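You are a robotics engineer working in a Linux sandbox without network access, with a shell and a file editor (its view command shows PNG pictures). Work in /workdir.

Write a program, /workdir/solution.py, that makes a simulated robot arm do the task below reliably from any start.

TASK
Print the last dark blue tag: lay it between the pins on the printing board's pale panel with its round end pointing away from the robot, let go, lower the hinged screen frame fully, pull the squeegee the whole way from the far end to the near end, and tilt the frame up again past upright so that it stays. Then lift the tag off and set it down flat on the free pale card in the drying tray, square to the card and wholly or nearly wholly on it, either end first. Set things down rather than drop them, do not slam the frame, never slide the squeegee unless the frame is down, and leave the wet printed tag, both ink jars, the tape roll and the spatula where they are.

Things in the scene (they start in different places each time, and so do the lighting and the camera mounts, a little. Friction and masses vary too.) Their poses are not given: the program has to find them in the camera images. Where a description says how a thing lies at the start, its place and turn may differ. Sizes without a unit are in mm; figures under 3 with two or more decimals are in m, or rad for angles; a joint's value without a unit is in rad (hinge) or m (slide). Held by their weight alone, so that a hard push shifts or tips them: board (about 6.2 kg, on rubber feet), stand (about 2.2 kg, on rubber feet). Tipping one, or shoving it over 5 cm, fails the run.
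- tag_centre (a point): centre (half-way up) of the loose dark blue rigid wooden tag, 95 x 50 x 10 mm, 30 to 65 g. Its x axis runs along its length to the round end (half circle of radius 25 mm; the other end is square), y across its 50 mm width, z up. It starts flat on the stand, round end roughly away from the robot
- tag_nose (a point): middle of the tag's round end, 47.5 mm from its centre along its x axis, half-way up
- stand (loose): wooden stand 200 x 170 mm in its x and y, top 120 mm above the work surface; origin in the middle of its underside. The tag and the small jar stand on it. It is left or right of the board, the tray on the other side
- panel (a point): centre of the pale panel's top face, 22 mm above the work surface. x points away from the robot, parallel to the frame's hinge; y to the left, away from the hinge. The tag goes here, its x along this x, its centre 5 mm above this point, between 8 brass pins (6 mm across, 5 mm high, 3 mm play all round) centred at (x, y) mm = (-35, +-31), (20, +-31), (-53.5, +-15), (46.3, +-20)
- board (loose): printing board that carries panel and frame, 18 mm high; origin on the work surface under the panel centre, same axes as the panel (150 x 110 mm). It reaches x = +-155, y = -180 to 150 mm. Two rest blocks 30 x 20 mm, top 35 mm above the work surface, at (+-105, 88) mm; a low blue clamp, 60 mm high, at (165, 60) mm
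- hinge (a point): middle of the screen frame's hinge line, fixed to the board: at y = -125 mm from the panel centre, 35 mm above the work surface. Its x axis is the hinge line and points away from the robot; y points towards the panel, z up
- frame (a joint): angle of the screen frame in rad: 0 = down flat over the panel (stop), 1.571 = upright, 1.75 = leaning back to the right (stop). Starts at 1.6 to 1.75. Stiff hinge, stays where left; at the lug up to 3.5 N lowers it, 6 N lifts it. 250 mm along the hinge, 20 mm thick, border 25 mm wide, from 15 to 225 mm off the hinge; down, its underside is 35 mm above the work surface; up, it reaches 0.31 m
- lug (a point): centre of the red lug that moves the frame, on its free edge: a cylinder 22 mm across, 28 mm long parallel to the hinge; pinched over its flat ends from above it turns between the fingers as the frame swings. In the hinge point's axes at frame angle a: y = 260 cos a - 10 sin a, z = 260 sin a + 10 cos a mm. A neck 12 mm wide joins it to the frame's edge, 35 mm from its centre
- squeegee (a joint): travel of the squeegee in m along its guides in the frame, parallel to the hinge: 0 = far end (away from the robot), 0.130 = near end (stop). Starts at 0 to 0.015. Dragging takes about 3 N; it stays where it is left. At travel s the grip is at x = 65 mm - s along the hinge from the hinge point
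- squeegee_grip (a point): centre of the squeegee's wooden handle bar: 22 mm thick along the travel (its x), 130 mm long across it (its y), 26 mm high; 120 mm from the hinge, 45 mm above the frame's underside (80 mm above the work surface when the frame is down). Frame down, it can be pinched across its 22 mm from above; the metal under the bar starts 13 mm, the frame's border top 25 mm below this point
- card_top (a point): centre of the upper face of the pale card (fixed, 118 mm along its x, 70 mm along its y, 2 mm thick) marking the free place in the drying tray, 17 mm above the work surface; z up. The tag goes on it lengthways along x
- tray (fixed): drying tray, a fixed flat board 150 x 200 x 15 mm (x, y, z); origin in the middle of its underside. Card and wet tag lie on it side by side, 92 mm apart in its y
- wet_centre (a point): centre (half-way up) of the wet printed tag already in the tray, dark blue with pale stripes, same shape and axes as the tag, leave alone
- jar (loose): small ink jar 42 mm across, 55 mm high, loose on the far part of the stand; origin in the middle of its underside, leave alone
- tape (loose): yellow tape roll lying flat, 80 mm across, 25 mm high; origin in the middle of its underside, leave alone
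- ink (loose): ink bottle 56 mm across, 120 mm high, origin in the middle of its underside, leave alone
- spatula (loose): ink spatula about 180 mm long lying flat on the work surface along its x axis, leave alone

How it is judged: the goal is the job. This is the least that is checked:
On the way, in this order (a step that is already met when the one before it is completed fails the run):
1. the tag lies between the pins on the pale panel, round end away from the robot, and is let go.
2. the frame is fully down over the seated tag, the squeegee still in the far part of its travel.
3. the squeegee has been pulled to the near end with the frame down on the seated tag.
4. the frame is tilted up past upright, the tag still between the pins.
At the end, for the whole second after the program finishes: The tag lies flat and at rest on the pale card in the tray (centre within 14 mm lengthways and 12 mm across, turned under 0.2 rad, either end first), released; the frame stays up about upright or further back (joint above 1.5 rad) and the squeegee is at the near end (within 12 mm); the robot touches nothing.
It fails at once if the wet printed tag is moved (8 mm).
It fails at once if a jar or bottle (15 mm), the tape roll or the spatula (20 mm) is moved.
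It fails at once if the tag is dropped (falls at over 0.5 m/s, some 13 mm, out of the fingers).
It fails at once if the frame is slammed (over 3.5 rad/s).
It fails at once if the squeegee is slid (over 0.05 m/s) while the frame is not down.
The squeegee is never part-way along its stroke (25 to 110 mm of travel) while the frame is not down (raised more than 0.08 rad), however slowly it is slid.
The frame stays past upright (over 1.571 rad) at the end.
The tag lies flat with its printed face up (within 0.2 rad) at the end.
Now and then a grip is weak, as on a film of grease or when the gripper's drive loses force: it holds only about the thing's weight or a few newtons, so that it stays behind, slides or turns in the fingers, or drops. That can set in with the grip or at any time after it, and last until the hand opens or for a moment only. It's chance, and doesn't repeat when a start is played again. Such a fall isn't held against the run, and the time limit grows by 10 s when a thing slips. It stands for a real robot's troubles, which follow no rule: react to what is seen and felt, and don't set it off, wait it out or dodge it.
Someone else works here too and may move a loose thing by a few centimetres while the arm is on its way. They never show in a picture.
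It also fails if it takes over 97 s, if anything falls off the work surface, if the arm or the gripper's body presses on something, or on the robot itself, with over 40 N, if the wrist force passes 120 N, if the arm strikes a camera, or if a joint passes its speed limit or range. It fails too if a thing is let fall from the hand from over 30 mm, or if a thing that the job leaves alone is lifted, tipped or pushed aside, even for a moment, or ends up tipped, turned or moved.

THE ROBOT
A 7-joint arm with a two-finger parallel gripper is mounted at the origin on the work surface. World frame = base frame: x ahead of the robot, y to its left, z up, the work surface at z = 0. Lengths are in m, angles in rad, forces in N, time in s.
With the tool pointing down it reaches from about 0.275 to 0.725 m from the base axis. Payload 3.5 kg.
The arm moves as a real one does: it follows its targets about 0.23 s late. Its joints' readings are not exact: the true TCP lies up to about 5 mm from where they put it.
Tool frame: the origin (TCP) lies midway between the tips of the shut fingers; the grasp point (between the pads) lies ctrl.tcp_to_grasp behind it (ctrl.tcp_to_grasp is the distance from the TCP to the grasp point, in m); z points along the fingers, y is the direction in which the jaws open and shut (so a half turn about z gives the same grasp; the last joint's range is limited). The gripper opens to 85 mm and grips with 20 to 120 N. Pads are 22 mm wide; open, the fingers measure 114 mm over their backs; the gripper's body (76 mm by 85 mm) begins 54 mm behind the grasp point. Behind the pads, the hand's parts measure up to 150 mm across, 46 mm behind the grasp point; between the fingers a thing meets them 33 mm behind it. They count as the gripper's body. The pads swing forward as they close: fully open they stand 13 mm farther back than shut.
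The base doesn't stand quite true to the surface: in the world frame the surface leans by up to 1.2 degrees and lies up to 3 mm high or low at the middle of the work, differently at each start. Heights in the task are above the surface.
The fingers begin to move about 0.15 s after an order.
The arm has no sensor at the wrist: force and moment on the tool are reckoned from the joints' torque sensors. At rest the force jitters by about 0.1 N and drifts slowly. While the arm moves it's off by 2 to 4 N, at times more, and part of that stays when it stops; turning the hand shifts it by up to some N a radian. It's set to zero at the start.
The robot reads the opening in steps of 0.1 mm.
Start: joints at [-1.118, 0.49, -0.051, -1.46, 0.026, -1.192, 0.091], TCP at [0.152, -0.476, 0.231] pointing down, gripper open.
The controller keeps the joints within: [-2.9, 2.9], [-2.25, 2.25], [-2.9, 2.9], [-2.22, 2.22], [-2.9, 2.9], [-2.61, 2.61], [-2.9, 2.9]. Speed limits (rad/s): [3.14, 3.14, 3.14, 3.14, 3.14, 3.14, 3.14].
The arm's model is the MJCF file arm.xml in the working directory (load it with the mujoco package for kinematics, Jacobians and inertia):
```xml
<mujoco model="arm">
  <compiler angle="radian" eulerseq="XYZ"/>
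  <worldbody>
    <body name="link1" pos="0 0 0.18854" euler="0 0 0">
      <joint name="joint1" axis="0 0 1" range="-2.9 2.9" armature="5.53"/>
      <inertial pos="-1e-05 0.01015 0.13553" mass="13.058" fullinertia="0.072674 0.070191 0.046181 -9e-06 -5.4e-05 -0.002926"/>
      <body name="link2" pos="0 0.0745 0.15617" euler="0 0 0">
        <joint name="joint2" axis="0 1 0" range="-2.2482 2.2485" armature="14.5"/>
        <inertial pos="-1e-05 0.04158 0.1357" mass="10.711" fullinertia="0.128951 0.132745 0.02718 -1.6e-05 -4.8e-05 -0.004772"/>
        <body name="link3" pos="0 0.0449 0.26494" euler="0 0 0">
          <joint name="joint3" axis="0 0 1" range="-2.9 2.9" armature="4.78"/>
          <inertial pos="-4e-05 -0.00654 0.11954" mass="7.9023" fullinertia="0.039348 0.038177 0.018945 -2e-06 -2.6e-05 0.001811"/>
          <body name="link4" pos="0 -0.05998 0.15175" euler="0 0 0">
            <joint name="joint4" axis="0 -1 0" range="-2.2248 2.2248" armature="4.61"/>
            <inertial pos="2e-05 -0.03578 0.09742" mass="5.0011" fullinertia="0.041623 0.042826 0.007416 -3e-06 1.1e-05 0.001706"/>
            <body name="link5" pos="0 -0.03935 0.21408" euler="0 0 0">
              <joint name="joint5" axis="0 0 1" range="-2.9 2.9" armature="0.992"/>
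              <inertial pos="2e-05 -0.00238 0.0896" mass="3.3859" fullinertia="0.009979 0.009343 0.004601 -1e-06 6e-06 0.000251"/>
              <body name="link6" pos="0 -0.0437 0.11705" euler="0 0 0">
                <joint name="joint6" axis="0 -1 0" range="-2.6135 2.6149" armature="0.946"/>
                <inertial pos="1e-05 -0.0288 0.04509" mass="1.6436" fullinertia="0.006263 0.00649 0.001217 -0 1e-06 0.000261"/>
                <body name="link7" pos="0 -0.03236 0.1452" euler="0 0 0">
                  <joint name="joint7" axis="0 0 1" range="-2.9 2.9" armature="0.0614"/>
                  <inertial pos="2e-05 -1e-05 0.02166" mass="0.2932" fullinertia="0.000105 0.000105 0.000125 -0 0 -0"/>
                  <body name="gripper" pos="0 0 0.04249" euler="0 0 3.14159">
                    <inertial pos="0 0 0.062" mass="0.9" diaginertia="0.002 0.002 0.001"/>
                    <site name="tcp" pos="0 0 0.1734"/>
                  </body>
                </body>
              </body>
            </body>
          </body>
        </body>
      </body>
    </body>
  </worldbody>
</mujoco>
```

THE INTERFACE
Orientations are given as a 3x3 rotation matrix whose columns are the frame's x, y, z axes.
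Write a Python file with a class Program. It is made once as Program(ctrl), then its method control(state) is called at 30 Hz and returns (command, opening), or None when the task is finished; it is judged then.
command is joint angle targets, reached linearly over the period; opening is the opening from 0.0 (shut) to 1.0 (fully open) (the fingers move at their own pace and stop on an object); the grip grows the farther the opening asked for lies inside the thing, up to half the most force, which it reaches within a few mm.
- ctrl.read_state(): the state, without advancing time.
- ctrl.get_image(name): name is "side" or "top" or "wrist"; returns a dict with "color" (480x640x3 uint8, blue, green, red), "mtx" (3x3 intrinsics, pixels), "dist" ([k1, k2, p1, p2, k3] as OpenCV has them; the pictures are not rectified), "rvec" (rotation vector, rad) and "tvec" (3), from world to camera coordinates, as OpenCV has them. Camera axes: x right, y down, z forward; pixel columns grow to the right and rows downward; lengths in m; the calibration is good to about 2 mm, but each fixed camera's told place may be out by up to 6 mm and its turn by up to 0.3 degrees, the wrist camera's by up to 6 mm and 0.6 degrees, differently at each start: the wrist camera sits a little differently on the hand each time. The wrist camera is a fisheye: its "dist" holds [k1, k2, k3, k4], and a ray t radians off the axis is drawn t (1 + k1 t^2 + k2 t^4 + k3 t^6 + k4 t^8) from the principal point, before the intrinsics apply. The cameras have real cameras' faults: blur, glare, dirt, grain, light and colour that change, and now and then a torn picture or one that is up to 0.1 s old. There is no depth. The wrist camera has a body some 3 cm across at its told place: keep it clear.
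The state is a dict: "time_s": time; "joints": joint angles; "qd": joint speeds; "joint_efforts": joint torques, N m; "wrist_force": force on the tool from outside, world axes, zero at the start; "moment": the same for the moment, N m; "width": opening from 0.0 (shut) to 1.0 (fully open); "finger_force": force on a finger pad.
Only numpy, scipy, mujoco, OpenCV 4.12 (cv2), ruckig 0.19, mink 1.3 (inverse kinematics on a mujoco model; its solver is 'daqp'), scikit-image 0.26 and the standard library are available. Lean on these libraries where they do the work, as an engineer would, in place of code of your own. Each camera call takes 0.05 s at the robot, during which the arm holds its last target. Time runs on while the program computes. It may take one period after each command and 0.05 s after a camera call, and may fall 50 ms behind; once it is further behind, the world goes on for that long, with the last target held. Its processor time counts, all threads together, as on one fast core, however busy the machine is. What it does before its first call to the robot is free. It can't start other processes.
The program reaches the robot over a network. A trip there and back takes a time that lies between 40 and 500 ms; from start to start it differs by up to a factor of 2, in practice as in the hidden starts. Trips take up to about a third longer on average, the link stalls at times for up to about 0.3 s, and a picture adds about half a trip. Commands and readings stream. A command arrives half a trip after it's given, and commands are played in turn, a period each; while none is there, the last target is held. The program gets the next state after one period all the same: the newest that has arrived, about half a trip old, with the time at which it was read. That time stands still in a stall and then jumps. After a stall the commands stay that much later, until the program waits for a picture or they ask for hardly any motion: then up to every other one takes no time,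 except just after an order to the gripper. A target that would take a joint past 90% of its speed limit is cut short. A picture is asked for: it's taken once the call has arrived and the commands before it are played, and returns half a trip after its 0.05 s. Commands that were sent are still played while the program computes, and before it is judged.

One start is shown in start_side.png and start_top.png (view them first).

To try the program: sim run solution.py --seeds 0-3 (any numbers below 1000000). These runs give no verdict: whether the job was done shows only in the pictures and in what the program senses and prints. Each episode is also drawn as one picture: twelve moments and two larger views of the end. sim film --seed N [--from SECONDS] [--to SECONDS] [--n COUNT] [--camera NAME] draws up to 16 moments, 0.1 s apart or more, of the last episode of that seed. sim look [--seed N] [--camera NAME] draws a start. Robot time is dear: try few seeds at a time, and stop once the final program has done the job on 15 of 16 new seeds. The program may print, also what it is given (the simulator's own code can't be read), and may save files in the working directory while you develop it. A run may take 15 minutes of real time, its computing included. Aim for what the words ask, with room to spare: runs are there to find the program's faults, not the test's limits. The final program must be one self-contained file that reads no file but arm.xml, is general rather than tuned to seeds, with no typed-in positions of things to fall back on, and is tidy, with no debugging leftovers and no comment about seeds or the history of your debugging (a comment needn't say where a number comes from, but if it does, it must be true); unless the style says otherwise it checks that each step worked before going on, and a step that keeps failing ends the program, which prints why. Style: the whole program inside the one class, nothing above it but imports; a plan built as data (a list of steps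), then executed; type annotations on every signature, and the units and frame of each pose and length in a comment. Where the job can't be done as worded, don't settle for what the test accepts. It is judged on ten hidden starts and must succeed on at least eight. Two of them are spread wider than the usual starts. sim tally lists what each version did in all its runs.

View /workdir/start_side.png

View /workdir/start_top.png

```bash
cd /workdir; ls -la; cat arm.xml | head -5; sim --help; sim run --help; sim look --help; sim film --help; nproc; python -V
```

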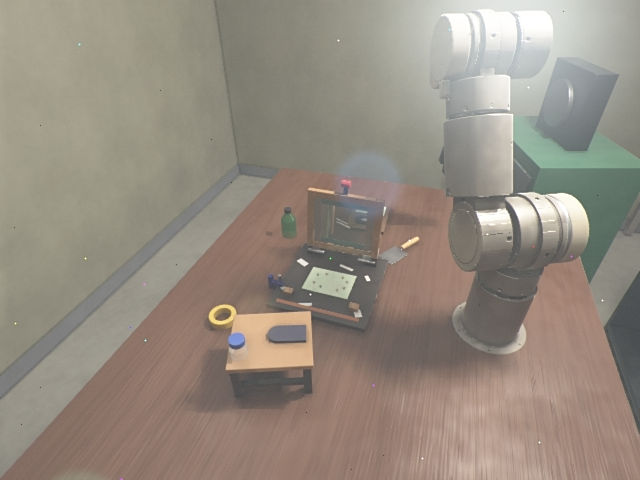

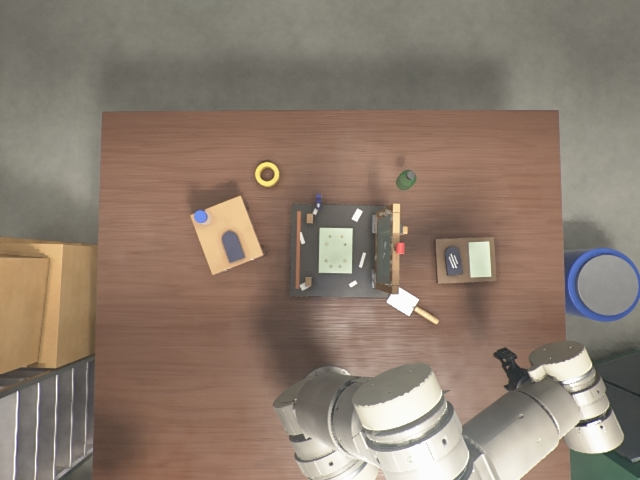

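```text
total 692
drwxr-xr-x  3 agent agent   4096 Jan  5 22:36 .
drwxr-xr-x 23 root  root    4096 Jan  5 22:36 ..
-rw-r--r--  1 agent agent   2442 Jan  1  1970 arm.xml
drwxr-xr-x  2 agent agent   4096 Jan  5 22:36 pics
-rw-r--r--  1 agent agent 341956 Jan  1  1970 start_side.png
-rw-r--r--  1 agent agent 345454 Jan  1  1970 start_top.png
<mujoco model="arm">
  <compiler angle="radian" eulerseq="XYZ"/>
  <worldbody>
    <body name="link1" pos="0 0 0.18854" euler="0 0 0">
      <joint name="joint1" axis="0 0 1" range="-2.9 2.9" armature="5.53"/>
usage: sim [-h] {run,look,film,tally} ...

positional arguments:
  {run,look,film,tally}

options:
  -h, --help            show this help message and exit
usage: sim run [-h] [--seeds SEEDS] [--film] program

positional arguments:
  program

options:
  -h, --help     show this help message and exit
  --seeds SEEDS
  --film
usage: sim look [-h] [--seed SEED] [--camera CAMERA]

options:
  -h, --help       show this help message and exit
  --seed SEED
  --camera CAMERA
usage: sim film [-h] [--seed SEED] [--from START] [--to STOP] [--n N]
                [--camera CAMERA]

options:
  -h, --help       show this help message and exit
  --seed SEED
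  --from START
  --to STOP
  --n N
  --camera CAMERA
4
Python 3.13.15
```

```bash
cd /workdir; for s in 0 1 2 3 4 5 6 7; do sim look --seed $s --camera top; done; sim look --seed 0 --camera wrist; sim look --seed 1; ls pics; sim tally
```

```text
picture: /workdir/pics/look_1.png
picture: /workdir/pics/look_2.png
picture: /workdir/pics/look_3.png
picture: /workdir/pics/look_4.png
picture: /workdir/pics/look_5.png
picture: /workdir/pics/look_6.png
picture: /workdir/pics/look_7.png
picture: /workdir/pics/look_8.png
picture: /workdir/pics/look_9.png
picture: /workdir/pics/look_10.png
look_1.png
look_10.png
look_2.png
look_3.png
look_4.png
look_5.png
look_6.png
look_7.png
look_8.png
look_9.png
no runs yet
```

```bash
cd /workdir; python -c "
import cv2,numpy as np
ims=[cv2.imread(f'pics/look_{i}.png') for i in range(1,11)]
print([i.shape for i in ims])
cv2.imwrite('/tmp/m.png',np.vstack([np.hstack(ims[i:i+3]) for i in (0,3,6)]))"
```

View /tmp/m.png

```text
[(480, 640, 3), (480, 640, 3), (480, 640, 3), (480, 640, 3), (480, 640, 3), (480, 640, 3), (480, 640, 3), (480, 640, 3), (480, 640, 3), (480, 640, 3)]
```

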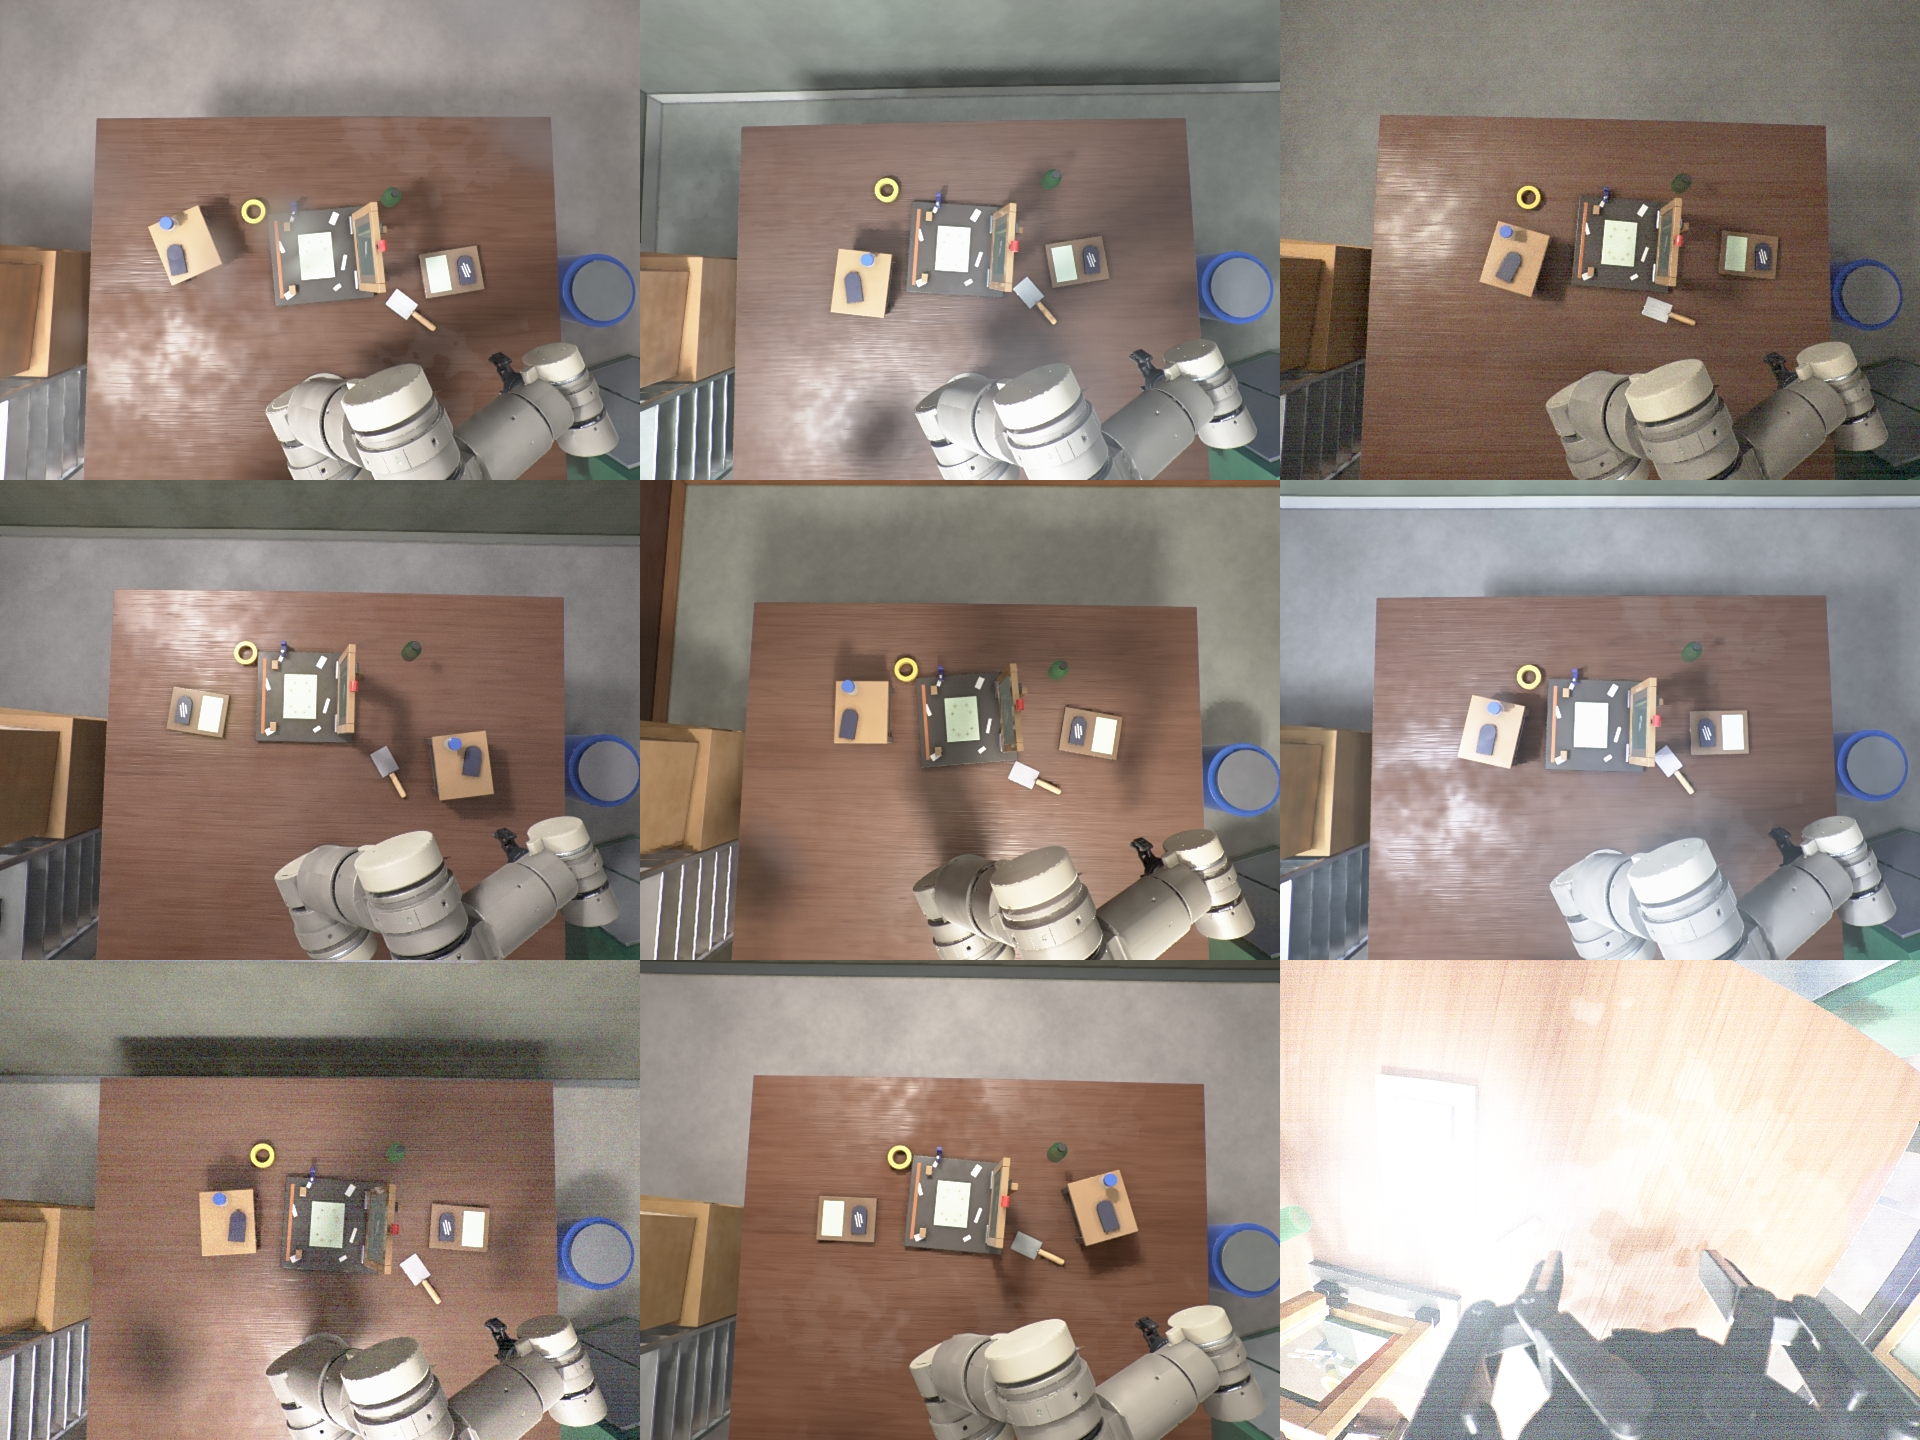

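```bash
cd /workdir; for s in 1 2 3 4 5 6; do sim look --seed $s --camera wrist; done;  for s in 0 3 7; do sim look --seed $s --camera side; done; python -c "
import cv2,numpy as np
ims=[cv2.imread(f'pics/look_{i}.png') for i in range(11,20)]
cv2.imwrite('/tmp/m.png',np.vstack([np.hstack(ims[i:i+3]) for i in (0,3,6)]))"
mkdir -p dev; cat > dev/p0.py <<'E'
import numpy as np, cv2, pickle, time
class Program:
    def __init__(s,ctrl):
        s.c=ctrl
        np.set_printoptions(precision=4,suppress=True)
        print(ctrl.tcp_to_grasp, ctrl.read_state())
        d={}
        for n in ('top','side','wrist'):
            im=ctrl.get_image(n); d[n]=im
            R=cv2.Rodrigues(np.array(im['rvec']))[0]
            print(n,im['mtx'],im['dist'],R.T,-R.T@np.ravel(im['tvec']),ctrl.read_state()['time_s'])
        d['state']=ctrl.read_state()
        pickle.dump(d,open('/workdir/dev/p0.pkl','wb'))
    def control(s,st): return None
E
sim run dev/p0.py --seeds 0
```

View /tmp/m.png

```text
picture: /workdir/pics/look_11.png
picture: /workdir/pics/look_12.png
picture: /workdir/pics/look_13.png
picture: /workdir/pics/look_14.png
picture: /workdir/pics/look_15.png
picture: /workdir/pics/look_16.png
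picture: /workdir/pics/look_17.png
picture: /workdir/pics/look_18.png
picture: /workdir/pics/look_19.png
seed 0: ran (1.88 s)
  peaks (forces smoothed over 0.04 s; joint_speed as a share of its limit): {'wrist_N': 0.06, 'joint_speed': 0.0}
  printed:
    0.0187 {'time_s': 0.0, 'joints': array([-1.1175,  0.4899, -0.0489, -1.4666,  0.0267, -1.1923,  0.0911]), 'qd': array([ 0.0007, -0.0008,  0.0004,  0.0001,  0.0008,  0.0019,  0.0004]), 'joint_efforts': array([ -0.744 , -74.6637,  -7.4418,  23.0424,  -1.9778,  -0.0671,
             0.0293]), 'wrist_force': array([0., 0., 0.]), 'moment': array([-0.0033, -0.0021, -0.005 ]), 'finger_force': 0.0, 'width': 0.999718969555035}
    top [[390.7    0.   324.14]
     [  0.   390.15 242.49]
     [  0.     0.     1.  ]] [-0.0551  0.0623 -0.0006  0.0009 -0.0206] [[-0.0074 -0.9976  0.0689]
     [-0.9999  0.008   0.0084]
     [-0.0089 -0.0688 -0.9976]] [ 0.4501 -0.0106  1.3235] 0.1333
    side [[392.82   0.   321.86]
     [  0.   392.22 243.25]
     [  0.     0.     1.  ]] [-0.0536  0.0599  0.0004  0.0013 -0.0205] [[-0.9428 -0.2067  0.2614]
     [-0.333   0.5541 -0.7629]
     [ 0.0129 -0.8064 -0.5913]] [0.2298 0.8749 0.8597] 0.3667
    wrist [[237.05   0.   319.5 ]
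     [  0.   237.6  239.5 ]
     [  0.     0.     1.  ]] [0.3497 0.0012 0.     0.    ] [[-0.9528 -0.2886 -0.0944]
     [-0.3036  0.9034  0.3029]
     [-0.0022  0.3172 -0.9483]] [ 0.1931 -0.543   0.3724] 0.5417
1 run
```

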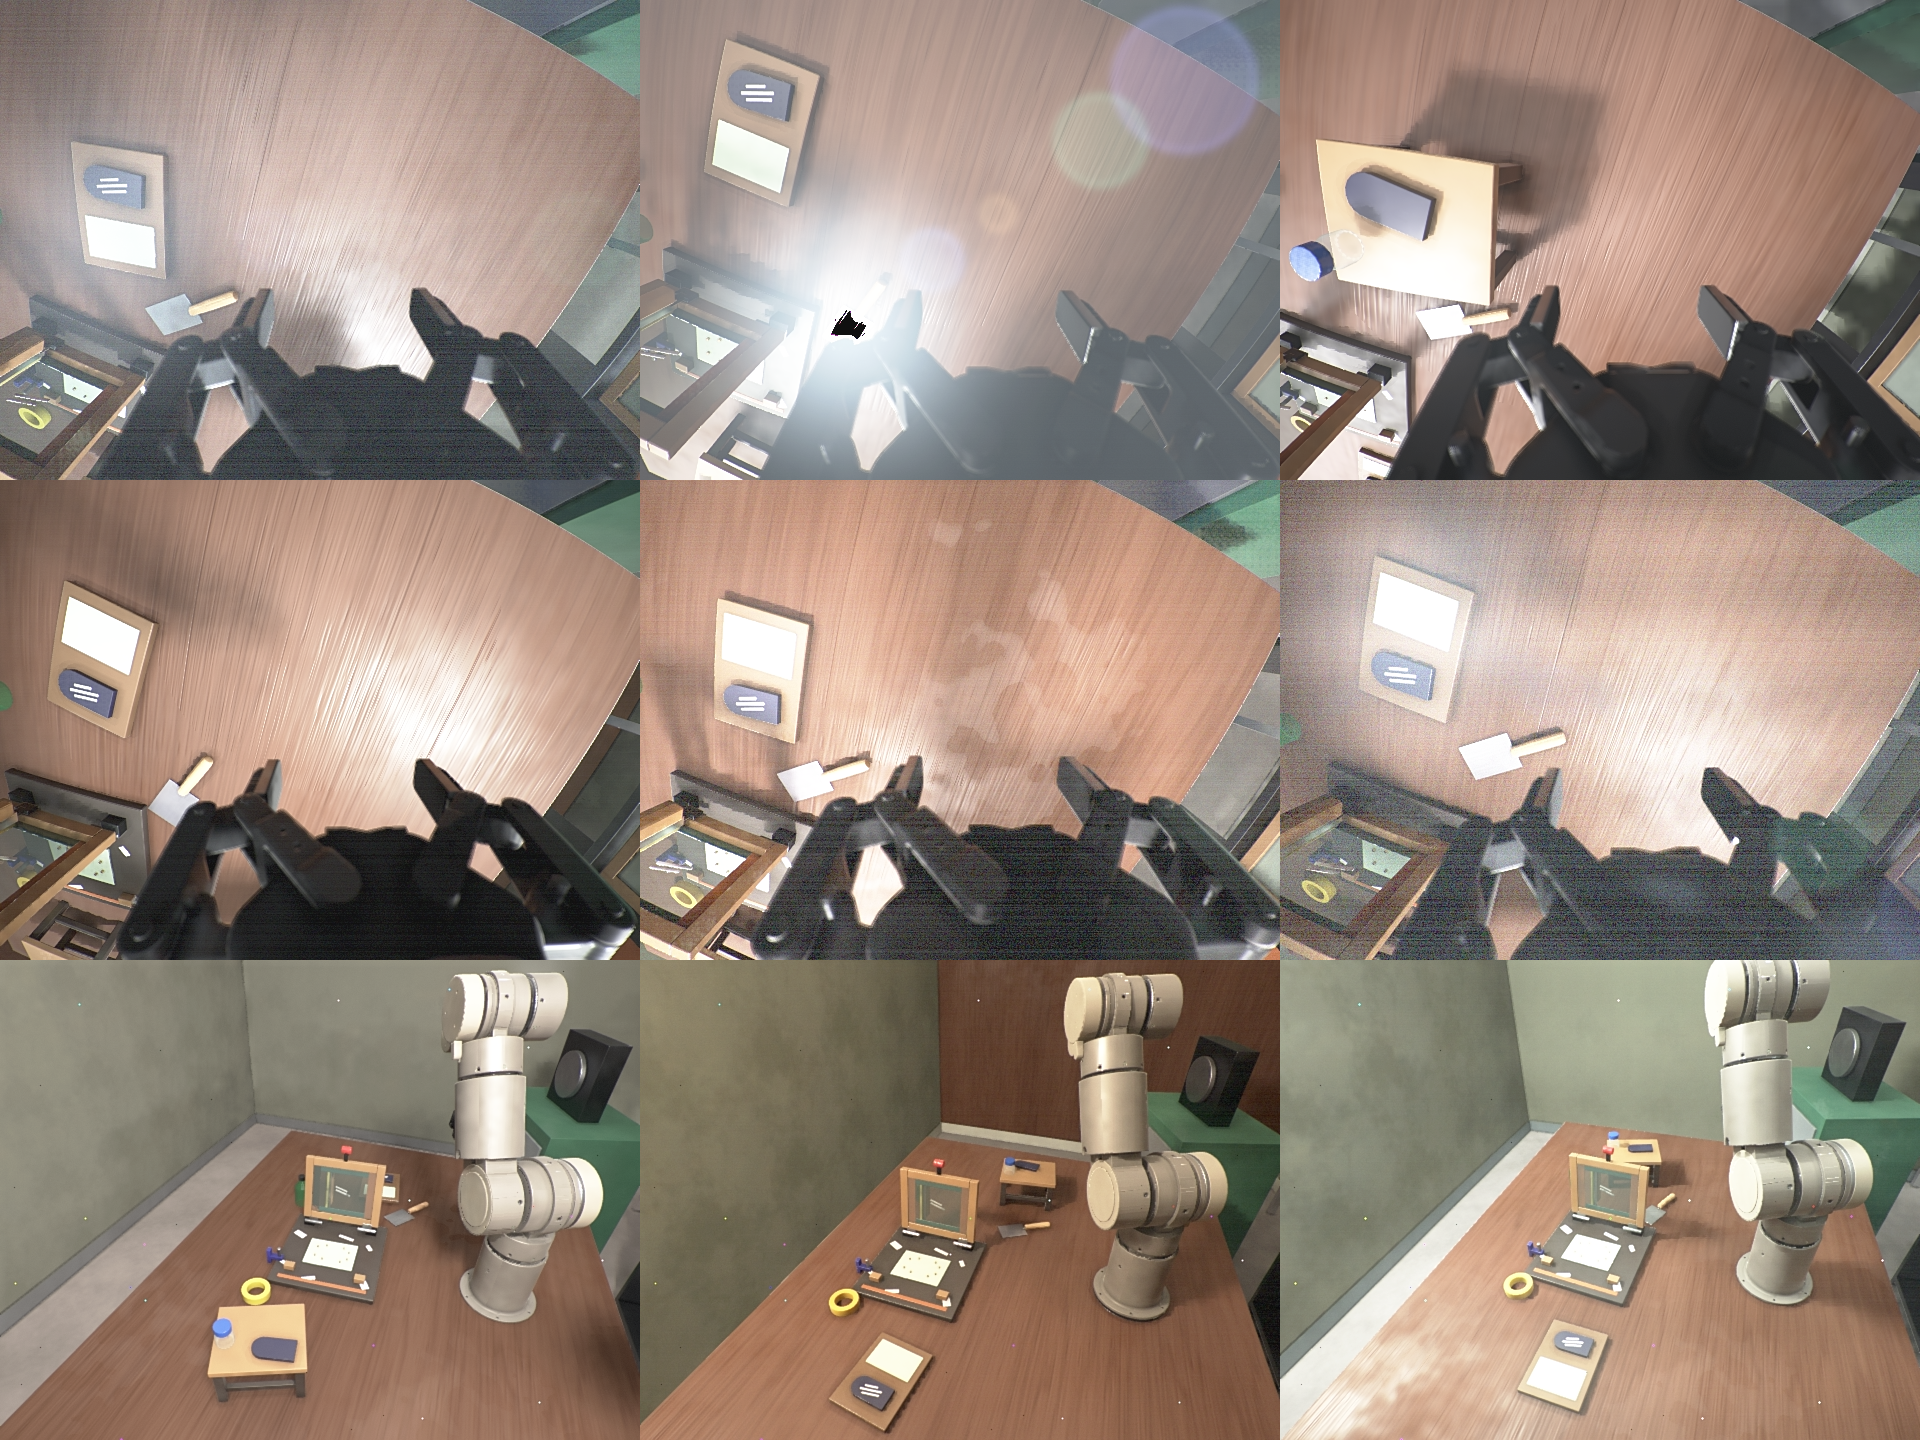

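```bash
cd /workdir; mkdir -p dev/looks; for s in $(seq 0 39); do for c in top; do p=$(sim look --seed $s --camera $c | sed 's/picture: //'); mv $p dev/looks/${c}_$s.png; done; done; python -c "
import cv2,numpy as np
ims=[cv2.imread(f'dev/looks/top_{i}.png')[120:360,110:560] for i in range(8,40)]
cv2.imwrite('/tmp/m.png',np.vstack([np.hstack(ims[i:i+4]) for i in range(0,32,4)]))
ims=[cv2.resize(cv2.imread(f'pics/look_{i}.png')[260:380,210:480],None,fx=5,fy=5,interpolation=cv2.INTER_CUBIC) for i in (11,14)]
cv2.imwrite('/tmp/f.png',np.vstack(ims))
import pickle,mujoco
d=pickle.load(open('dev/p0.pkl','rb'));m=mujoco.MjModel.from_xml_path('arm.xml');D=mujoco.MjData(m);D.qpos[:]=d['state']['joints'];mujoco.mj_forward(m,D)
R=D.site_xmat[0].reshape(3,3);p=D.site_xpos[0];print(R,p)
w=d['wrist'];Rc=cv2.Rodrigues(np.array(w['rvec']))[0].T;pc=-Rc@w['tvec'];print(R.T@Rc,R.T@(pc-p),w.keys())
"
```

View /tmp/m.png

View /tmp/f.png

```text
[[ 0.30408356 -0.95264484 -0.00100136]
 [-0.95262107 -0.30408314  0.00682225]
 [-0.00680368 -0.00112062 -0.99997623]] [ 0.1514406  -0.47329298  0.22905142]
[[-5.09681696e-04 -9.50482678e-01 -3.10777122e-01]
 [ 9.99999322e-01 -1.58917797e-04 -1.15398693e-03]
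 [ 1.04745657e-03 -3.10777499e-01  9.50482114e-01]] [ 0.078129   -0.01861706 -0.14382873] dict_keys(['color', 'mtx', 'dist', 'rvec', 'tvec'])
```

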